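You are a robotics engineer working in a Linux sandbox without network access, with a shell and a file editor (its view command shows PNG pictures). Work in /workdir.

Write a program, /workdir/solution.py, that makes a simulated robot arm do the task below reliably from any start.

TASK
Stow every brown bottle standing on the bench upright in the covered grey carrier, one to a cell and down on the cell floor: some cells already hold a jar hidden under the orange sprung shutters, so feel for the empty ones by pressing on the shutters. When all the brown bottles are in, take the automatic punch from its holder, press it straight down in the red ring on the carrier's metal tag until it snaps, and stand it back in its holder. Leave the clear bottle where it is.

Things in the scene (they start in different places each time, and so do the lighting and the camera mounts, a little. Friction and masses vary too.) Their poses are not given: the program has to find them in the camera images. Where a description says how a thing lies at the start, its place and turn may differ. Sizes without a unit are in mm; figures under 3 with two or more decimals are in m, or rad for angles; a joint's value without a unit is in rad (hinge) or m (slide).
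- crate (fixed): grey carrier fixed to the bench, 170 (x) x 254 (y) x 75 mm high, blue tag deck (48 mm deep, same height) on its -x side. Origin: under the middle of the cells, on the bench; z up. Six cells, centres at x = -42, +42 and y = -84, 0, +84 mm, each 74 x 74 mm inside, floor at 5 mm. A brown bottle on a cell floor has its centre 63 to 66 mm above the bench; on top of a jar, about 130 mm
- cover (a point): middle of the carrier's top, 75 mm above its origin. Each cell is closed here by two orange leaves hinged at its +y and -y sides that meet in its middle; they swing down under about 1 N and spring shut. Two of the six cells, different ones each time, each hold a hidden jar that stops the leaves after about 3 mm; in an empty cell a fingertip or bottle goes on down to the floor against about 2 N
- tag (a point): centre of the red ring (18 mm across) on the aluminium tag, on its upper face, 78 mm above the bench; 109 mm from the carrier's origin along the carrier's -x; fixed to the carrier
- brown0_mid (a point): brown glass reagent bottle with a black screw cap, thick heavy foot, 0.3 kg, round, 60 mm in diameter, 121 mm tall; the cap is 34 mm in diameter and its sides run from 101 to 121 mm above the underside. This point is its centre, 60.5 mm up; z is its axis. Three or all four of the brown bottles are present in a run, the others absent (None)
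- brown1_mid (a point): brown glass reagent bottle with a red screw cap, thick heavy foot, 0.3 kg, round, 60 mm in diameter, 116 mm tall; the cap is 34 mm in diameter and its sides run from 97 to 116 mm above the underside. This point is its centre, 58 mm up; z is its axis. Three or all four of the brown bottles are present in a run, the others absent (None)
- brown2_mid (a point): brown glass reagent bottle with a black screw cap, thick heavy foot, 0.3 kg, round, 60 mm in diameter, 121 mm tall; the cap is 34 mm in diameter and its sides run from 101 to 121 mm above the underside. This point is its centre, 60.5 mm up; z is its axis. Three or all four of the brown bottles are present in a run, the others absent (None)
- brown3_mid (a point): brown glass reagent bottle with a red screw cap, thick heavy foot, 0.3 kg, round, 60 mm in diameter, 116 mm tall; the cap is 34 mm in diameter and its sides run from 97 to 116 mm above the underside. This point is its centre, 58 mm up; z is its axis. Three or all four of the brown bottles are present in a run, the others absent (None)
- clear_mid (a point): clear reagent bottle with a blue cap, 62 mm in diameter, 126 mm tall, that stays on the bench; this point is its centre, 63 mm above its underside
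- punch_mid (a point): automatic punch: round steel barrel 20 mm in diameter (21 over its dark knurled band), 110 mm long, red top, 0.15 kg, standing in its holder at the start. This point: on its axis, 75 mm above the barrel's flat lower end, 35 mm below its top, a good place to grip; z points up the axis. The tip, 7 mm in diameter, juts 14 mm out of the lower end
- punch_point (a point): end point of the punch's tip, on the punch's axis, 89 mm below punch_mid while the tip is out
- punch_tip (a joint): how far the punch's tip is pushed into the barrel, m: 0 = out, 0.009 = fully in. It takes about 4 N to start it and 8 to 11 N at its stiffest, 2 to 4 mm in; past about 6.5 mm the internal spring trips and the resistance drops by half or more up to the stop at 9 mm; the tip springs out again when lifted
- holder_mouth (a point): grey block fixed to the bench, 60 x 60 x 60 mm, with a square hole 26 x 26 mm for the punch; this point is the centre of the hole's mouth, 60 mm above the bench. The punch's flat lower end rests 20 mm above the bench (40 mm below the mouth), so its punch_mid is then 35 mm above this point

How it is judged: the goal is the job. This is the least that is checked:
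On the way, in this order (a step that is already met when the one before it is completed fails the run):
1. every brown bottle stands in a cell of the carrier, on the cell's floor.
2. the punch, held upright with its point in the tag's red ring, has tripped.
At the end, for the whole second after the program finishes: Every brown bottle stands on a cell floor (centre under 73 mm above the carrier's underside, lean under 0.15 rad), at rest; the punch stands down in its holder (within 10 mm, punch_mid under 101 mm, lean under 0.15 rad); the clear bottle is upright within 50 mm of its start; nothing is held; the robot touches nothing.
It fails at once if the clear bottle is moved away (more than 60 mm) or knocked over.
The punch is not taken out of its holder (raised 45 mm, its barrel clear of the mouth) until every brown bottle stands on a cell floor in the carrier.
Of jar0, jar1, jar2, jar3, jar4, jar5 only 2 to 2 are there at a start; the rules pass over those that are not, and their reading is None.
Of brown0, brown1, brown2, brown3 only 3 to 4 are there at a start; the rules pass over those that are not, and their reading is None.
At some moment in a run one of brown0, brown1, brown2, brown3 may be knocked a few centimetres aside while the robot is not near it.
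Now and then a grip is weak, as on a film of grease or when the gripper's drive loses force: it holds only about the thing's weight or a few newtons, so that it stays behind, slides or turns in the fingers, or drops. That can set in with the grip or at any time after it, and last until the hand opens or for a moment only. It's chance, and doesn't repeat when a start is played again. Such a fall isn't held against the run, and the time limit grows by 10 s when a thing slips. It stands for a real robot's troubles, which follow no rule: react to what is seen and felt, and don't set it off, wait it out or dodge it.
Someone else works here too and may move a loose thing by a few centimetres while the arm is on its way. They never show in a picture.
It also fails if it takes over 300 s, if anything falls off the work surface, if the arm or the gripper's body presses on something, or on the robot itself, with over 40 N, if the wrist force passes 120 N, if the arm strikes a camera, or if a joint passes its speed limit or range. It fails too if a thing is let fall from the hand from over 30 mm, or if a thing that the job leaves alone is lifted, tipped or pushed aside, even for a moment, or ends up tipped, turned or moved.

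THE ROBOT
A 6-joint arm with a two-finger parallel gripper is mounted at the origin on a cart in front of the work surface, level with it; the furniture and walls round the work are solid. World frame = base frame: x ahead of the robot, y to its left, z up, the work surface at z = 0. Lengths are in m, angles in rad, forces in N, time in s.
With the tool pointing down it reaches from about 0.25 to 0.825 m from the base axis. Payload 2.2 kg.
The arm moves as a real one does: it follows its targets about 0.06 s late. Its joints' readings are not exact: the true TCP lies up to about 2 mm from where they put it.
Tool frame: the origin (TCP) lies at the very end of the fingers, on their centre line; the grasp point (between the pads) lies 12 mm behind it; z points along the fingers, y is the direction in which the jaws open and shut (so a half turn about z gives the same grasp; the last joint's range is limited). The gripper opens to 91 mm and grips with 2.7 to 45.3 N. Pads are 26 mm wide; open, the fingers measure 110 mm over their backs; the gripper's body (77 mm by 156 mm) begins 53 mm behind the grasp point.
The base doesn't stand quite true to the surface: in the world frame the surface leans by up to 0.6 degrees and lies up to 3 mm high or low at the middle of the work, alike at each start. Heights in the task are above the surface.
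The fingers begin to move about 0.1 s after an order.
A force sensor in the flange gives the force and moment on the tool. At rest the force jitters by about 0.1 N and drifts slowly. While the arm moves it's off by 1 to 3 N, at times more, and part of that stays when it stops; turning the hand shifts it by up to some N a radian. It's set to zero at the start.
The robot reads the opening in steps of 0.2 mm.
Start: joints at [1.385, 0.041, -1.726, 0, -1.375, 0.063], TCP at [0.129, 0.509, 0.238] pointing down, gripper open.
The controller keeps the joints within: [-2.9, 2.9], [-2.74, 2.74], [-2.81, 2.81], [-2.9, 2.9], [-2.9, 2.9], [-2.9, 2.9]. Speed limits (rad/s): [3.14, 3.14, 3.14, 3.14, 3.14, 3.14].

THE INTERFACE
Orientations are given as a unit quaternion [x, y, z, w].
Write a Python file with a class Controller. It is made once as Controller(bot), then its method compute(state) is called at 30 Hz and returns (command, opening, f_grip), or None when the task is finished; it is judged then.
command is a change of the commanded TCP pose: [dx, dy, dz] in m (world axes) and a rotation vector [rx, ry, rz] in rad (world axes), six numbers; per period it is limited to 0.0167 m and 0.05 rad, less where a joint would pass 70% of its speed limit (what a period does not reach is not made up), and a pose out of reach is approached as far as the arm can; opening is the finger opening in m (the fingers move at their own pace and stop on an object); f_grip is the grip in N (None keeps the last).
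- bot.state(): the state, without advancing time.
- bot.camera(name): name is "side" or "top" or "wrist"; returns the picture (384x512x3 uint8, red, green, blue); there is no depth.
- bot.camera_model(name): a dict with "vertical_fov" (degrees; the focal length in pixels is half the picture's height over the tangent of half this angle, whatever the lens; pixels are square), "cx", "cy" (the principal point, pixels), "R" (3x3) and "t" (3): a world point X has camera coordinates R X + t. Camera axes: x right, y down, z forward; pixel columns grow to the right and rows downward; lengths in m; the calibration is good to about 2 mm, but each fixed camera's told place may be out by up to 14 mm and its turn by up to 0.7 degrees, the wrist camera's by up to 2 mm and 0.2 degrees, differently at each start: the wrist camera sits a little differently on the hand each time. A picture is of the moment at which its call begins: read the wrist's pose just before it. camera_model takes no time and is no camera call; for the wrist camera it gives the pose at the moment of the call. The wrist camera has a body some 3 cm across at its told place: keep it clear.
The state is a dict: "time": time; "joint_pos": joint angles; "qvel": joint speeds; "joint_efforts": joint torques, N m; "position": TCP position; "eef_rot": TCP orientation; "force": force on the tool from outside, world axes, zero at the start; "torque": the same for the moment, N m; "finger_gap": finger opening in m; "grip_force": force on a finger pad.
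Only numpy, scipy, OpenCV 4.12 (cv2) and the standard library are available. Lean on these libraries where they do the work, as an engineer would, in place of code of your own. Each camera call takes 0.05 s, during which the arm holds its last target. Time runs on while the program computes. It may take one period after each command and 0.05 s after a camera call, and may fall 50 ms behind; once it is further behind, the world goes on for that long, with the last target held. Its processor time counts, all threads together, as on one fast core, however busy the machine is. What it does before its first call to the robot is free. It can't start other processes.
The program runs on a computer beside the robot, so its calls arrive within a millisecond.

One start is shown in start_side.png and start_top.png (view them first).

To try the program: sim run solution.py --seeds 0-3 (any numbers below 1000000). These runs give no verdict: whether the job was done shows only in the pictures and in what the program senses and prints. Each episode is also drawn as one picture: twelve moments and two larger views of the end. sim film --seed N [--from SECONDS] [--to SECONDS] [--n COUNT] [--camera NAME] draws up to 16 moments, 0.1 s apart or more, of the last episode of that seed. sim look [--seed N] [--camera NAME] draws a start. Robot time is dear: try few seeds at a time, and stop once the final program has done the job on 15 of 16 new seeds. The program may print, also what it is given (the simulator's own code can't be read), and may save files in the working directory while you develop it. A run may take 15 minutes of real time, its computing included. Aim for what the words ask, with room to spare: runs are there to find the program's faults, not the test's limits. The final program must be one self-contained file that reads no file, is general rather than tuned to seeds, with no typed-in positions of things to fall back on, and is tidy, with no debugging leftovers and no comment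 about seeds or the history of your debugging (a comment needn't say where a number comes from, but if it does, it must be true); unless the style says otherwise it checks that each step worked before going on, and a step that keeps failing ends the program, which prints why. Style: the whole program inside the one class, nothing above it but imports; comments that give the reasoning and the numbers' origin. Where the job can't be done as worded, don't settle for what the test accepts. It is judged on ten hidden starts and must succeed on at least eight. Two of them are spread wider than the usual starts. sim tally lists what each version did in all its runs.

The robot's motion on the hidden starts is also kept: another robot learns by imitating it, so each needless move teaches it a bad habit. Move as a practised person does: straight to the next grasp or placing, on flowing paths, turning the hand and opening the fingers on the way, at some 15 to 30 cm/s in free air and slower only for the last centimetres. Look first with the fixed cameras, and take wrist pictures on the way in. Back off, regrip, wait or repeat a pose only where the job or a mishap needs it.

View /workdir/start_side.png

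View /workdir/start_top.png

```bash
cd /workdir; ls -la; sim --help; sim run --help; sim look --help; sim film --help; nproc; python3 -c "import numpy, scipy, cv2; print(numpy.__version__, scipy.__version__, cv2.__version__)"
```

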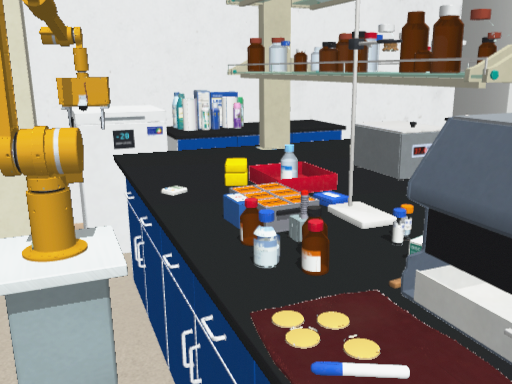

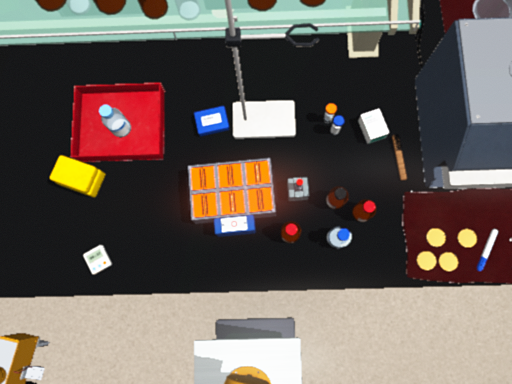

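```text
total 512
drwxr-xr-x  3 agent agent   4096 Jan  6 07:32 .
drwxr-xr-x 23 root  root    4096 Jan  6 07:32 ..
drwxr-xr-x  2 agent agent   4096 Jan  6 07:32 pics
-rw-r--r--  1 agent agent 244860 Jan  1  1970 start_side.png
-rw-r--r--  1 agent agent 262884 Jan  1  1970 start_top.png
usage: sim [-h] {run,look,film,tally} ...

positional arguments:
  {run,look,film,tally}

options:
  -h, --help            show this help message and exit
usage: sim run [-h] [--seeds SEEDS] [--film] program

positional arguments:
  program

options:
  -h, --help     show this help message and exit
  --seeds SEEDS
  --film
usage: sim look [-h] [--seed SEED] [--camera CAMERA]

options:
  -h, --help       show this help message and exit
  --seed SEED
  --camera CAMERA
usage: sim film [-h] [--seed SEED] [--from START] [--to STOP] [--n N]
                [--camera CAMERA]

options:
  -h, --help       show this help message and exit
  --seed SEED
  --from START
  --to STOP
  --n N
  --camera CAMERA
4
2.3.5 1.16.1 4.12.0
```

```bash
cd /workdir; mkdir -p d; cat > probe0.py <<'E'
import numpy as np, cv2, pickle, os, glob
class Controller:
    def __init__(s, bot):
        s.bot=bot
    def compute(s, st):
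        n=len(glob.glob('/workdir/d/s*.pkl'))
        d={'st':st}
        for c in ['side','top','wrist']:
            d[c+'_m']=s.bot.camera_model(c); d[c]=s.bot.camera(c)
        if n==0: print(st, [d[c+'_m'] for c in ['side','top','wrist']])
        print(n, os.getcwd())
        pickle.dump(d,open('/workdir/d/s%d.pkl'%n,'wb'))
        return None
E
time sim run probe0.py --seeds 0; ls d pics
```

```text
seed 0: ran (1.45 s)
  peaks (forces smoothed over 0.04 s; joint_speed as a share of its limit): {'wrist_N': 0.02, 'joint_speed': 0.0}
  printed:
    {'time': 0.0, 'joint_pos': array([ 1.38459984e+00,  4.16255120e-02, -1.72705188e+00,  1.35661368e-04,
           -1.37459733e+00,  6.25908794e-02]), 'qvel': array([ 3.77529165e-04, -1.24713117e-04, -1.25051354e-03, -7.48072071e-04,
           -8.70826824e-05,  6.69079387e-05]), 'joint_efforts': array([-4.29946631e-03, -1.96742675e+01,  1.72917918e+01, -5.17529568e-01,
           -2.06819836e-02,  2.09154845e-02]), 'position': array([0.12915586, 0.50843884, 0.2376443 ]), 'eef_rot': array([ 7.89383841e-01,  6.13899373e-01, -6.74334248e-04,  5.06981657e-04]), 'force': array([0., 0., 0.]), 'torque': array([-4.65363756e-05, -6.54781672e-04,  3.96084243e-04]), 'grip_force': 0.0, 'finger_gap': 0.091298} [{'vertical_fov': 42.705522320535245, 'cx': 268.33355883421865, 'cy': 194.18764588074464, 'R': array([[ 0.91709046, -0.39746637, -0.03107368],
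           [-0.12872566, -0.22144265, -0.96663998],
           [ 0.37732585,  0.89049629, -0.25424706]]), 't': array([-0.50467252,  0.13131   ,  1.19990485])}, {'vertical_fov': 46.06450956841746, 'cx': 259.704639017222, 'cy': 203.38634616195094, 'R': array([[-0.00308725, -0.99998908,  0.00350839],
           [-0.98451088,  0.00242442, -0.17530674],
           [ 0.17529632, -0.00399526, -0.98450761]]), 't': array([-0.04512002,  0.55017959,  1.31085555])}, {'vertical_fov': 54.489757627828176, 'cx': 253.33826572376375, 'cy': 183.1727856782757, 'R': array([[ 0.96933876, -0.24572303,  0.00159938],
           [-0.23496115, -0.92494003,  0.29879624],
           [-0.07194178, -0.29001057, -0.95431559]]), 't': array([-0.02622575,  0.46105716,  0.55188343])}]
    0 /workdir
1 run
d:
s0.pkl

pics:

real	0m16.070s
user	0m0.030s
sys	0m0.007s
```

```bash
cd /workdir; time sim run probe0.py --seeds 1-11 | grep -v peaks; ls d pics; cat > mont.py <<'E'
import pickle,cv2,numpy as np
for c in ['top','side']:
  ims=[pickle.load(open(f'd/s{i}.pkl','rb'))[c][:,:,::-1] for i in range(12)]
  cv2.imwrite(f'm_{c}.png',np.vstack([np.hstack(ims[i*3:i*3+3]) for i in range(4)]))
d=pickle.load(open('d/s0.pkl','rb'))
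cv2.imwrite('a.png',np.vstack([cv2.resize(d['top'][130:280,170:400,::-1],None,fx=5,fy=5,interpolation=cv2.INTER_CUBIC),cv2.resize(d['side'][150:290,170:400,::-1],None,fx=5,fy=5,interpolation=cv2.INTER_CUBIC)]))
cv2.imwrite('w.png',d['wrist'][:,:,::-1])
for i in range(12):
  d=pickle.load(open(f'd/s{i}.pkl','rb'))
  print([ (np.round(-d[c+'_m']['R'].T@d[c+'_m']['t'],3), round(d[c+'_m']['vertical_fov'],1)) for c in ['side','top','wrist']], d['st']['position'].round(3))
E
python3 mont.py
```

View /workdir/m_top.png

View /workdir/m_side.png

View /workdir/a.png

View /workdir/w.png

```text
seed 1: ran (1.45 s)
  printed:
    1 /workdir
seed 2: ran (1.45 s)
  printed:
    1 /workdir
seed 3: ran (1.45 s)
  printed:
    1 /workdir
seed 4: ran (1.45 s)
  printed:
    1 /workdir
seed 5: ran (1.45 s)
  printed:
    2 /workdir
seed 6: ran (1.45 s)
  printed:
    2 /workdir
seed 7: ran (1.45 s)
  printed:
    2 /workdir
seed 8: ran (1.45 s)
  printed:
    2 /workdir
seed 9: ran (1.45 s)
  printed:
    3 /workdir
seed 10: ran (1.45 s)
  printed:
    3 /workdir
seed 11: ran (1.45 s)
  printed:
    3 /workdir
11 run
d:
s0.pkl
s1.pkl
s2.pkl
s3.pkl

pics:

real	0m30.516s
user	0m0.045s
sys	0m0.016s
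Traceback (most recent call last):
  File "/workdir/mont.py", line 3, in <module>
    ims=[pickle.load(open(f'd/s{i}.pkl','rb'))[c][:,:,::-1] for i in range(12)]
                     ~~~~^^^^^^^^^^^^^^^^^^^^
FileNotFoundError: [Errno 2] No such file or directory: 'd/s4.pkl'
```

```text
The path /workdir/m_top.png does not exist. Please provide a valid path.
```

```text
The path /workdir/m_side.png does not exist. Please provide a valid path.
```

```text
The path /workdir/a.png does not exist. Please provide a valid path.
```

```text
The path /workdir/w.png does not exist. Please provide a valid path.
```

```bash
cd /workdir; rm d/*; cat > probe0.py <<'E'
import numpy as np, cv2, pickle, os, glob
class Controller:
    def __init__(s, bot):
        s.bot=bot
    def compute(s, st):
        d={'st':st}
        for c in ['side','top','wrist']:
            d[c+'_m']=s.bot.camera_model(c); d[c]=s.bot.camera(c)
        n=int(abs(d['top_m']['t'][0])*1e8)%100000
        print('id',n)
        pickle.dump(d,open('/workdir/d/id%d.pkl'%n,'wb'))
        return None
E
sim run probe0.py --seeds 0-11 > o.txt; python3 - <<'E'
import re,os
t=open('o.txt').read()
for s,i in re.findall(r'seed (\d+):.*?id (\d+)',t,re.S): print(s,i); os.rename(f'd/id{i}.pkl',f'd/s{s}.pkl')
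E
python3 mont.py
```

View /workdir/m_top.png

View /workdir/m_side.png

View /workdir/a.png

View /workdir/w.png

```text
0 12001
1 64410
2 65407
3 63586
4 79342
5 50645
6 63971
7 18243
8 57491
9 91986
10 43087
11 7264
[(array([ 0.027, -1.24 ,  0.416]), 42.7), (array([ 0.312, -0.041,  1.387]), 46.1), (array([0.173, 0.58 , 0.389]), 54.5)] [0.129 0.508 0.238]
[(array([ 0.045, -1.236,  0.44 ]), 42.7), (array([ 0.302, -0.049,  1.376]), 46.1), (array([0.173, 0.58 , 0.389]), 54.5)] [0.129 0.508 0.238]
[(array([ 0.052, -1.236,  0.437]), 42.7), (array([ 0.295, -0.06 ,  1.414]), 46.1), (array([0.173, 0.58 , 0.389]), 54.5)] [0.129 0.508 0.238]
[(array([ 0.026, -1.235,  0.435]), 42.7), (array([ 0.309, -0.06 ,  1.407]), 46.1), (array([0.173, 0.58 , 0.389]), 54.5)] [0.129 0.508 0.238]
[(array([ 0.034, -1.237,  0.441]), 42.7), (array([ 0.305, -0.052,  1.369]), 46.1), (array([0.173, 0.58 , 0.389]), 54.5)] [0.129 0.508 0.238]
[(array([ 0.051, -1.247,  0.431]), 42.7), (array([ 0.282, -0.053,  1.402]), 46.1), (array([0.173, 0.58 , 0.389]), 54.5)] [0.129 0.508 0.238]
[(array([ 0.027, -1.238,  0.447]), 42.7), (array([ 0.287, -0.07 ,  1.409]), 46.1), (array([0.173, 0.58 , 0.389]), 54.5)] [0.129 0.508 0.238]
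[(array([ 0.027, -1.255,  0.415]), 42.7), (array([ 0.301, -0.044,  1.375]), 46.1), (array([0.173, 0.58 , 0.389]), 54.5)] [0.129 0.508 0.238]
[(array([ 0.053, -1.236,  0.439]), 42.7), (array([ 0.281, -0.05 ,  1.402]), 46.1), (array([0.173, 0.58 , 0.389]), 54.5)] [0.129 0.508 0.238]
[(array([ 0.044, -1.257,  0.421]), 42.7), (array([ 0.285, -0.053,  1.404]), 46.1), (array([0.173, 0.58 , 0.389]), 54.5)] [0.129 0.508 0.238]
[(array([ 0.041, -1.213,  0.421]), 42.7), (array([ 0.296, -0.062,  1.408]), 46.1), (array([0.173, 0.58 , 0.389]), 54.5)] [0.129 0.508 0.238]
[(array([ 0.035, -1.243,  0.43 ]), 42.7), (array([ 0.279, -0.055,  1.378]), 46.1), (array([0.173, 0.58 , 0.389]), 54.5)] [0.129 0.508 0.238]
```

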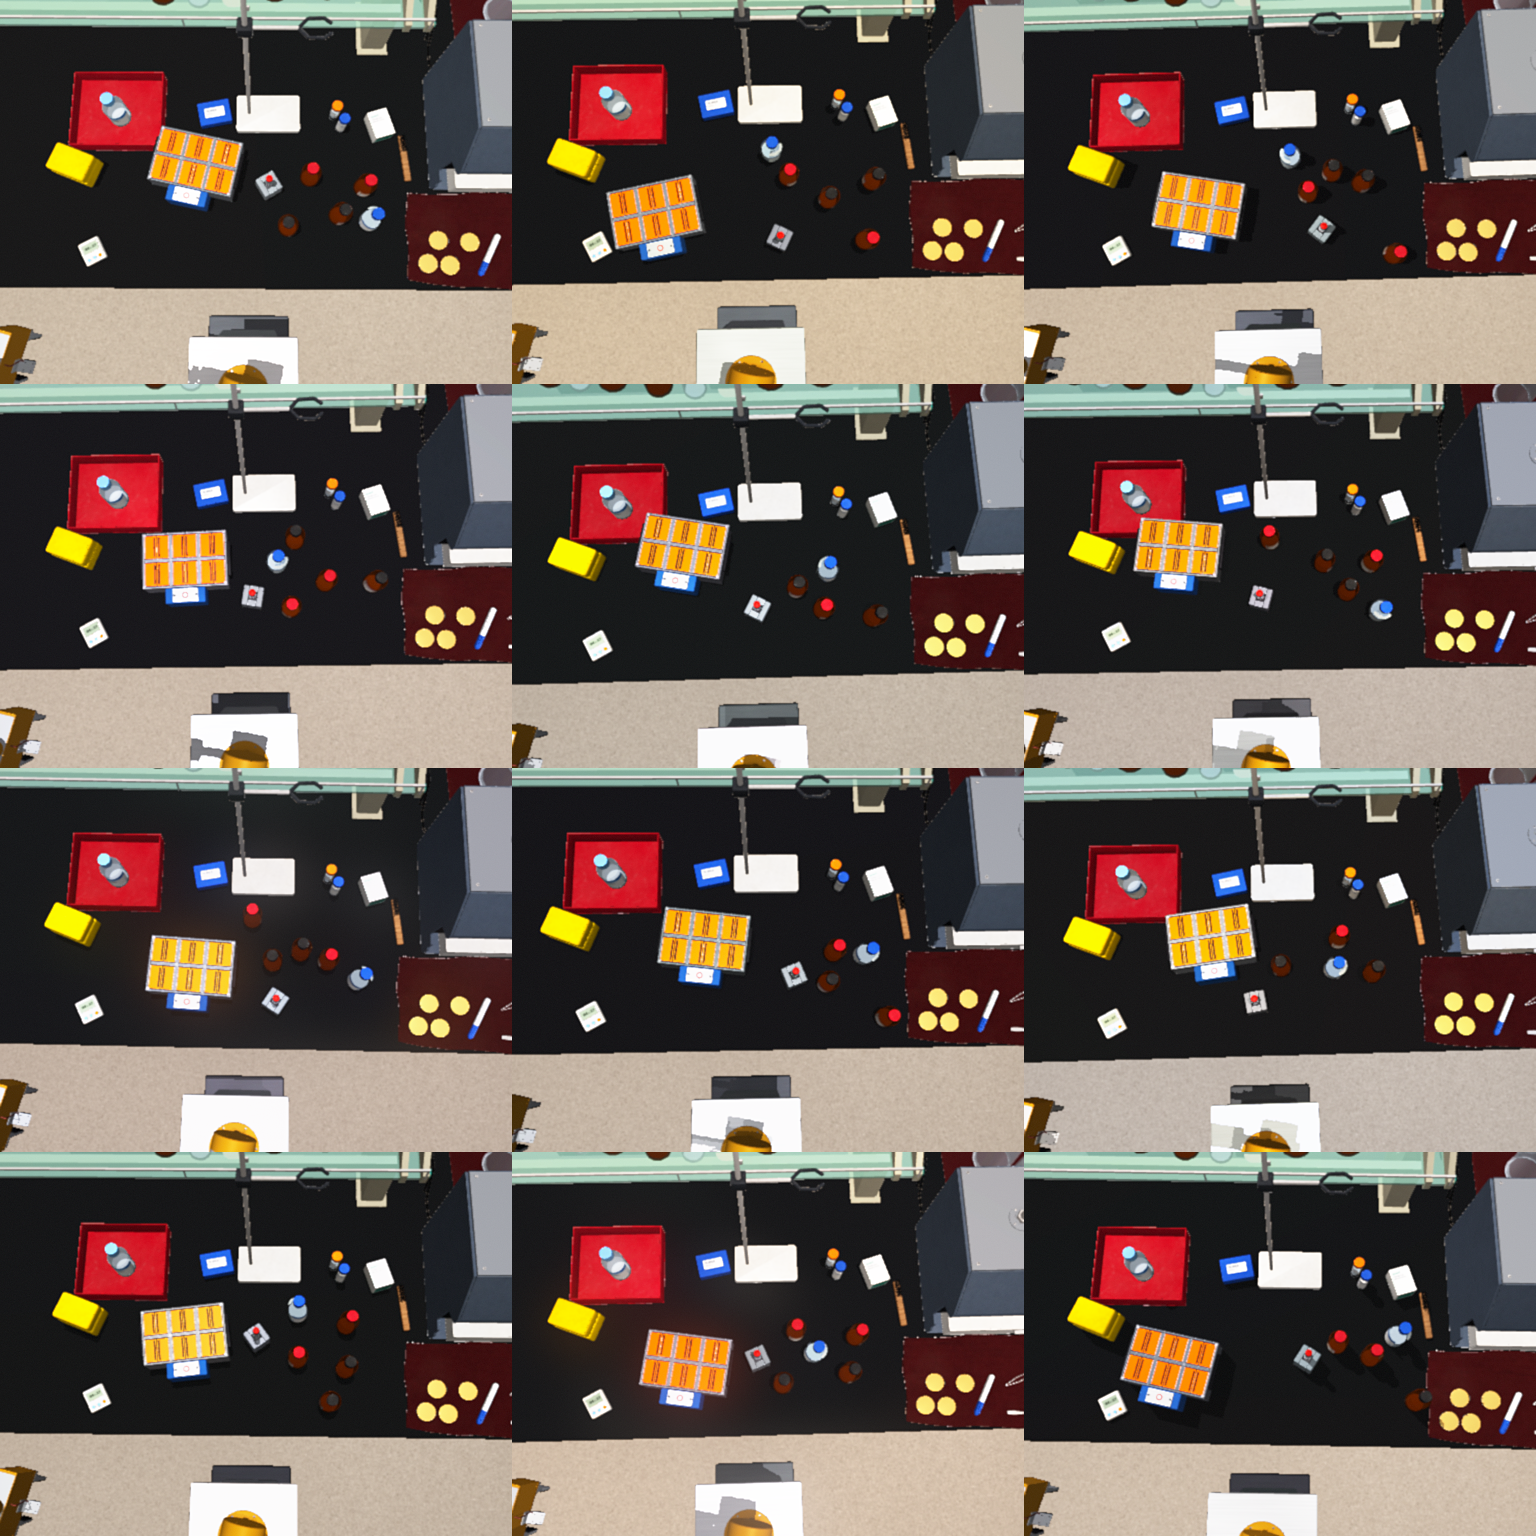

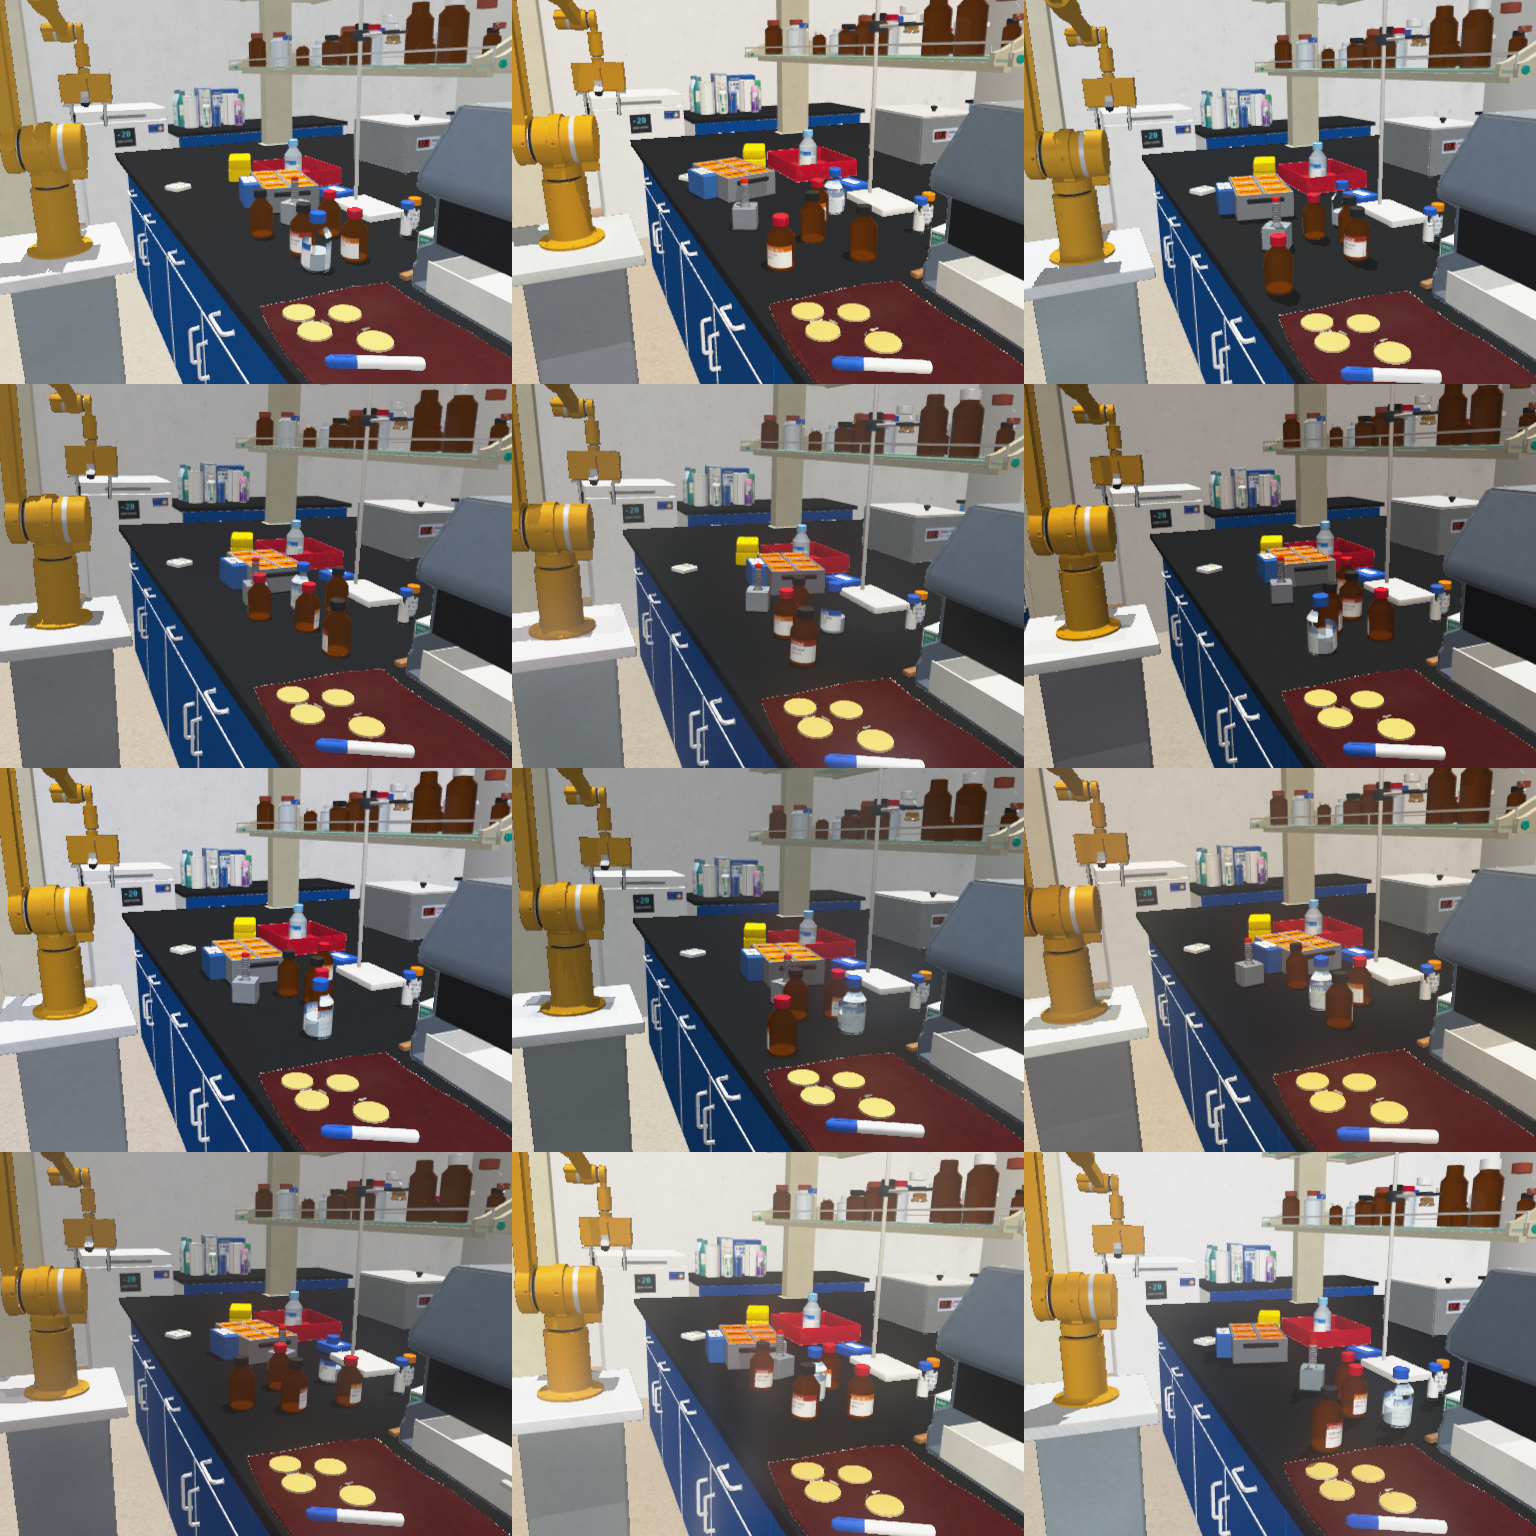

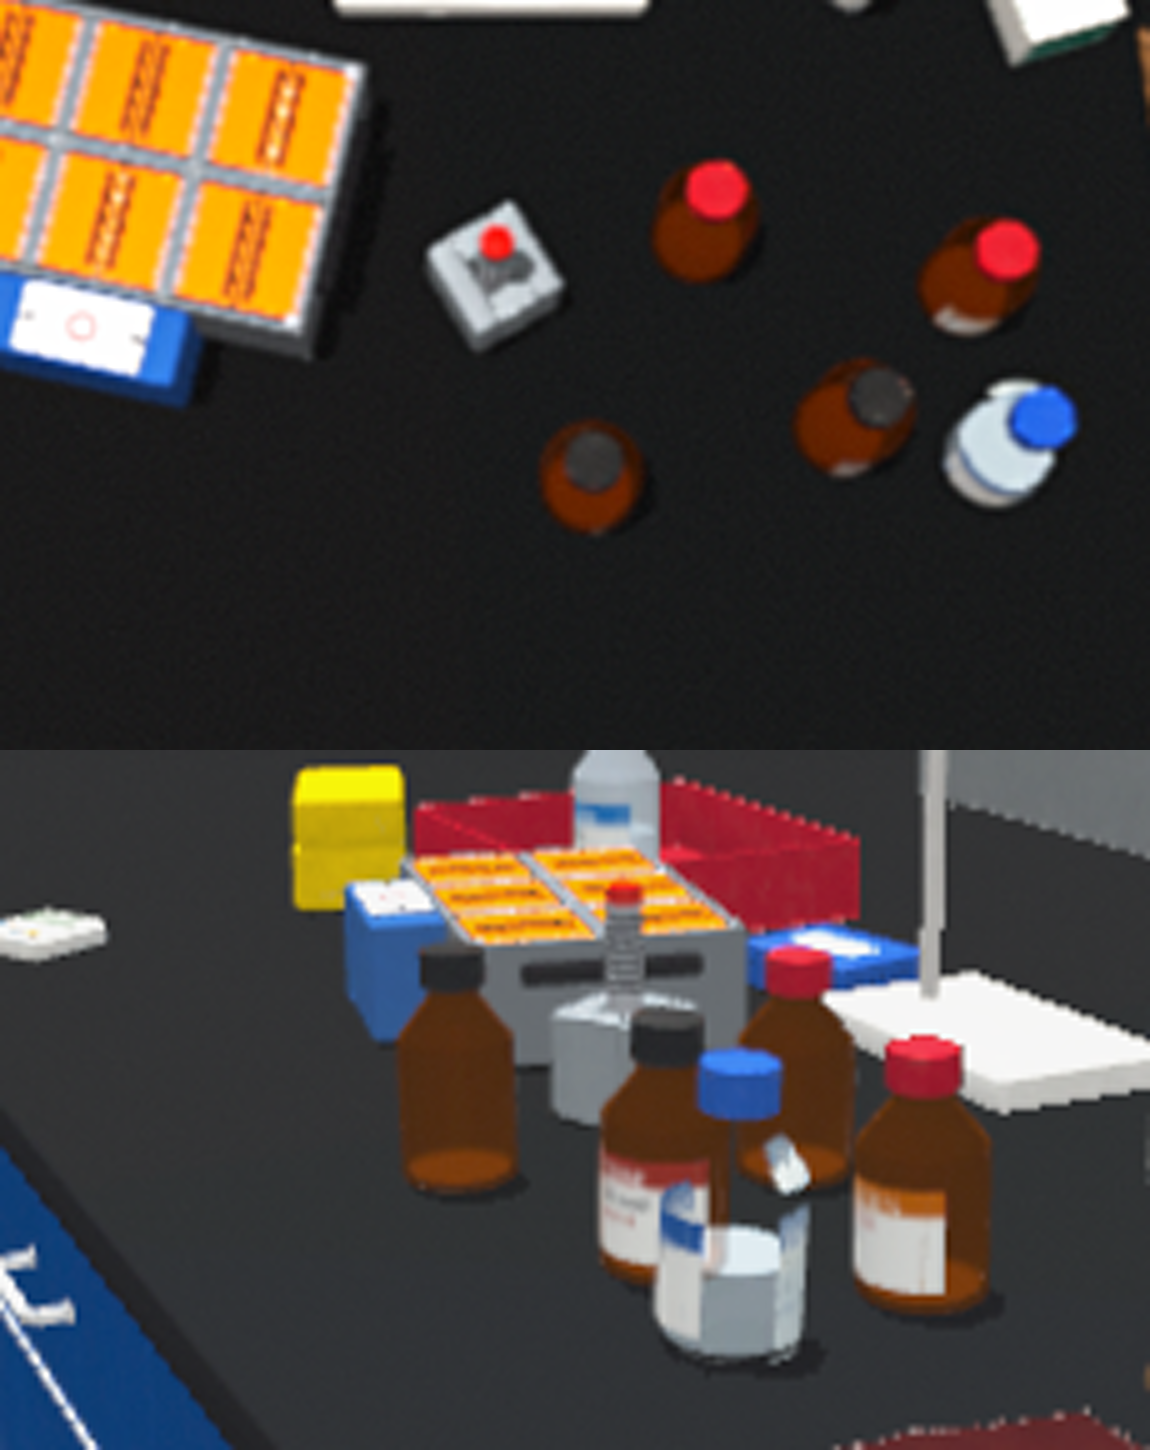

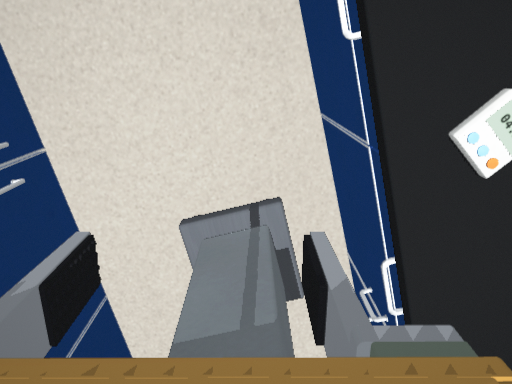

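```bash
cd /workdir; cat > u.py <<'E'
import pickle,cv2,numpy as np
def K(m):
    f=192/np.tan(np.radians(m['vertical_fov'])/2); return np.array([[f,0,m['cx']],[0,f,m['cy']],[0,0,1]])
def ray(m,uv):
    return -m['R'].T@m['t'], m['R'].T@np.linalg.solve(K(m),[uv[0],uv[1],1])
def bp(m,uv,z):
    o,d=ray(m,uv); return o+d*(z-o[2])/d[2]
def proj(m,X):
    p=(np.atleast_2d(X)@m['R'].T+m['t'])@K(m).T; return p[:,:2]/p[:,2:]
def tri(ms,uvs):
    A=np.zeros((3,3));b=np.zeros(3)
    for m,uv in zip(ms,uvs):
        o,d=ray(m,uv); d/=np.linalg.norm(d); P=np.eye(3)-np.outer(d,d); A+=P;b+=P@o
    return np.linalg.solve(A,b)
def load(i): return pickle.load(open(f'/workdir/d/s{i}.pkl','rb'))
E
python3 - <<'E'
from u import *
d=load(0);m=d['top_m'];s=d['side_m']
for n,uv,z in [('crate',(196,163),.075),('tag',(186,195),.078),('punch',(269,179),.13),('b',(313,168),.116),('b',(371,180),.116),('b',(346,209),.121),('b',(289,222),.121),('clear',(378,214),.126),('rod',(249,111),.015),('mach',(425,190),0),('mach',(425,80),0),('mat',(407,195),0),('mat',(407,278),0),('edge',(256,288),0),('tray',(165,148),0.05),('vial',(343,120),.06),('plate',(237,131),.015),('plate',(300,131),.015)]:
    print(n,bp(m,uv,z).round(3))
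print('clamp',tri([m,s],[(244,25),(360,30)]), 'ring',tri([m,s],[(316,28),(400,35)]),'rodbase',tri([m,s],[(249,111),(356,199)]))
print('mach top',tri([m,s],[(455,28),(452,108)]), tri([m,s],[(425,80),(420,175)]))
print('water',tri([m,s],[(106,99),(293,141)]))
ims=[]
for i in [0,5,6,10,11,8]:
    d=load(i); im=d['top'][100:290,130:430,::-1]
    ims.append(cv2.resize((255*(im/255.)**.7).astype('u1'),None,fx=2.6,fy=2.6,interpolation=cv2.INTER_CUBIC))
cv2.imwrite('a.png',np.vstack([np.hstack(ims[i*2:i*2+2]) for i in range(3)]))
E
```

View /workdir/a.png

```text
crate [0.669 0.144 0.075]
tag [0.571 0.171 0.078]
punch [ 0.606 -0.073  0.13 ]
b [ 0.642 -0.201  0.116]
b [ 0.606 -0.368  0.116]
b [ 0.52  -0.292  0.121]
b [ 0.484 -0.129  0.121]
clear [ 0.505 -0.381  0.126]
rod [ 0.857 -0.013  0.015]
mach [ 0.6   -0.566  0.   ]
mach [ 0.969 -0.591  0.   ]
mat [ 0.584 -0.509  0.   ]
mat [ 0.328 -0.493  0.   ]
edge [ 0.299 -0.035  0.   ]
tray [0.723 0.244 0.05 ]
vial [ 0.809 -0.305  0.06 ]
plate [0.79  0.025 0.015]
plate [ 0.789 -0.176  0.015]
clamp [ 0.84979201 -0.00991672  0.50594691] ring [ 0.86151913 -0.16840345  0.48074196] rodbase [ 0.84930282 -0.00958009  0.01250333]
mach top [ 0.85317478 -0.46484435  0.36545184] [ 0.79002786 -0.45208643  0.21743274]
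water [0.83807688 0.40402905 0.13974319]
```

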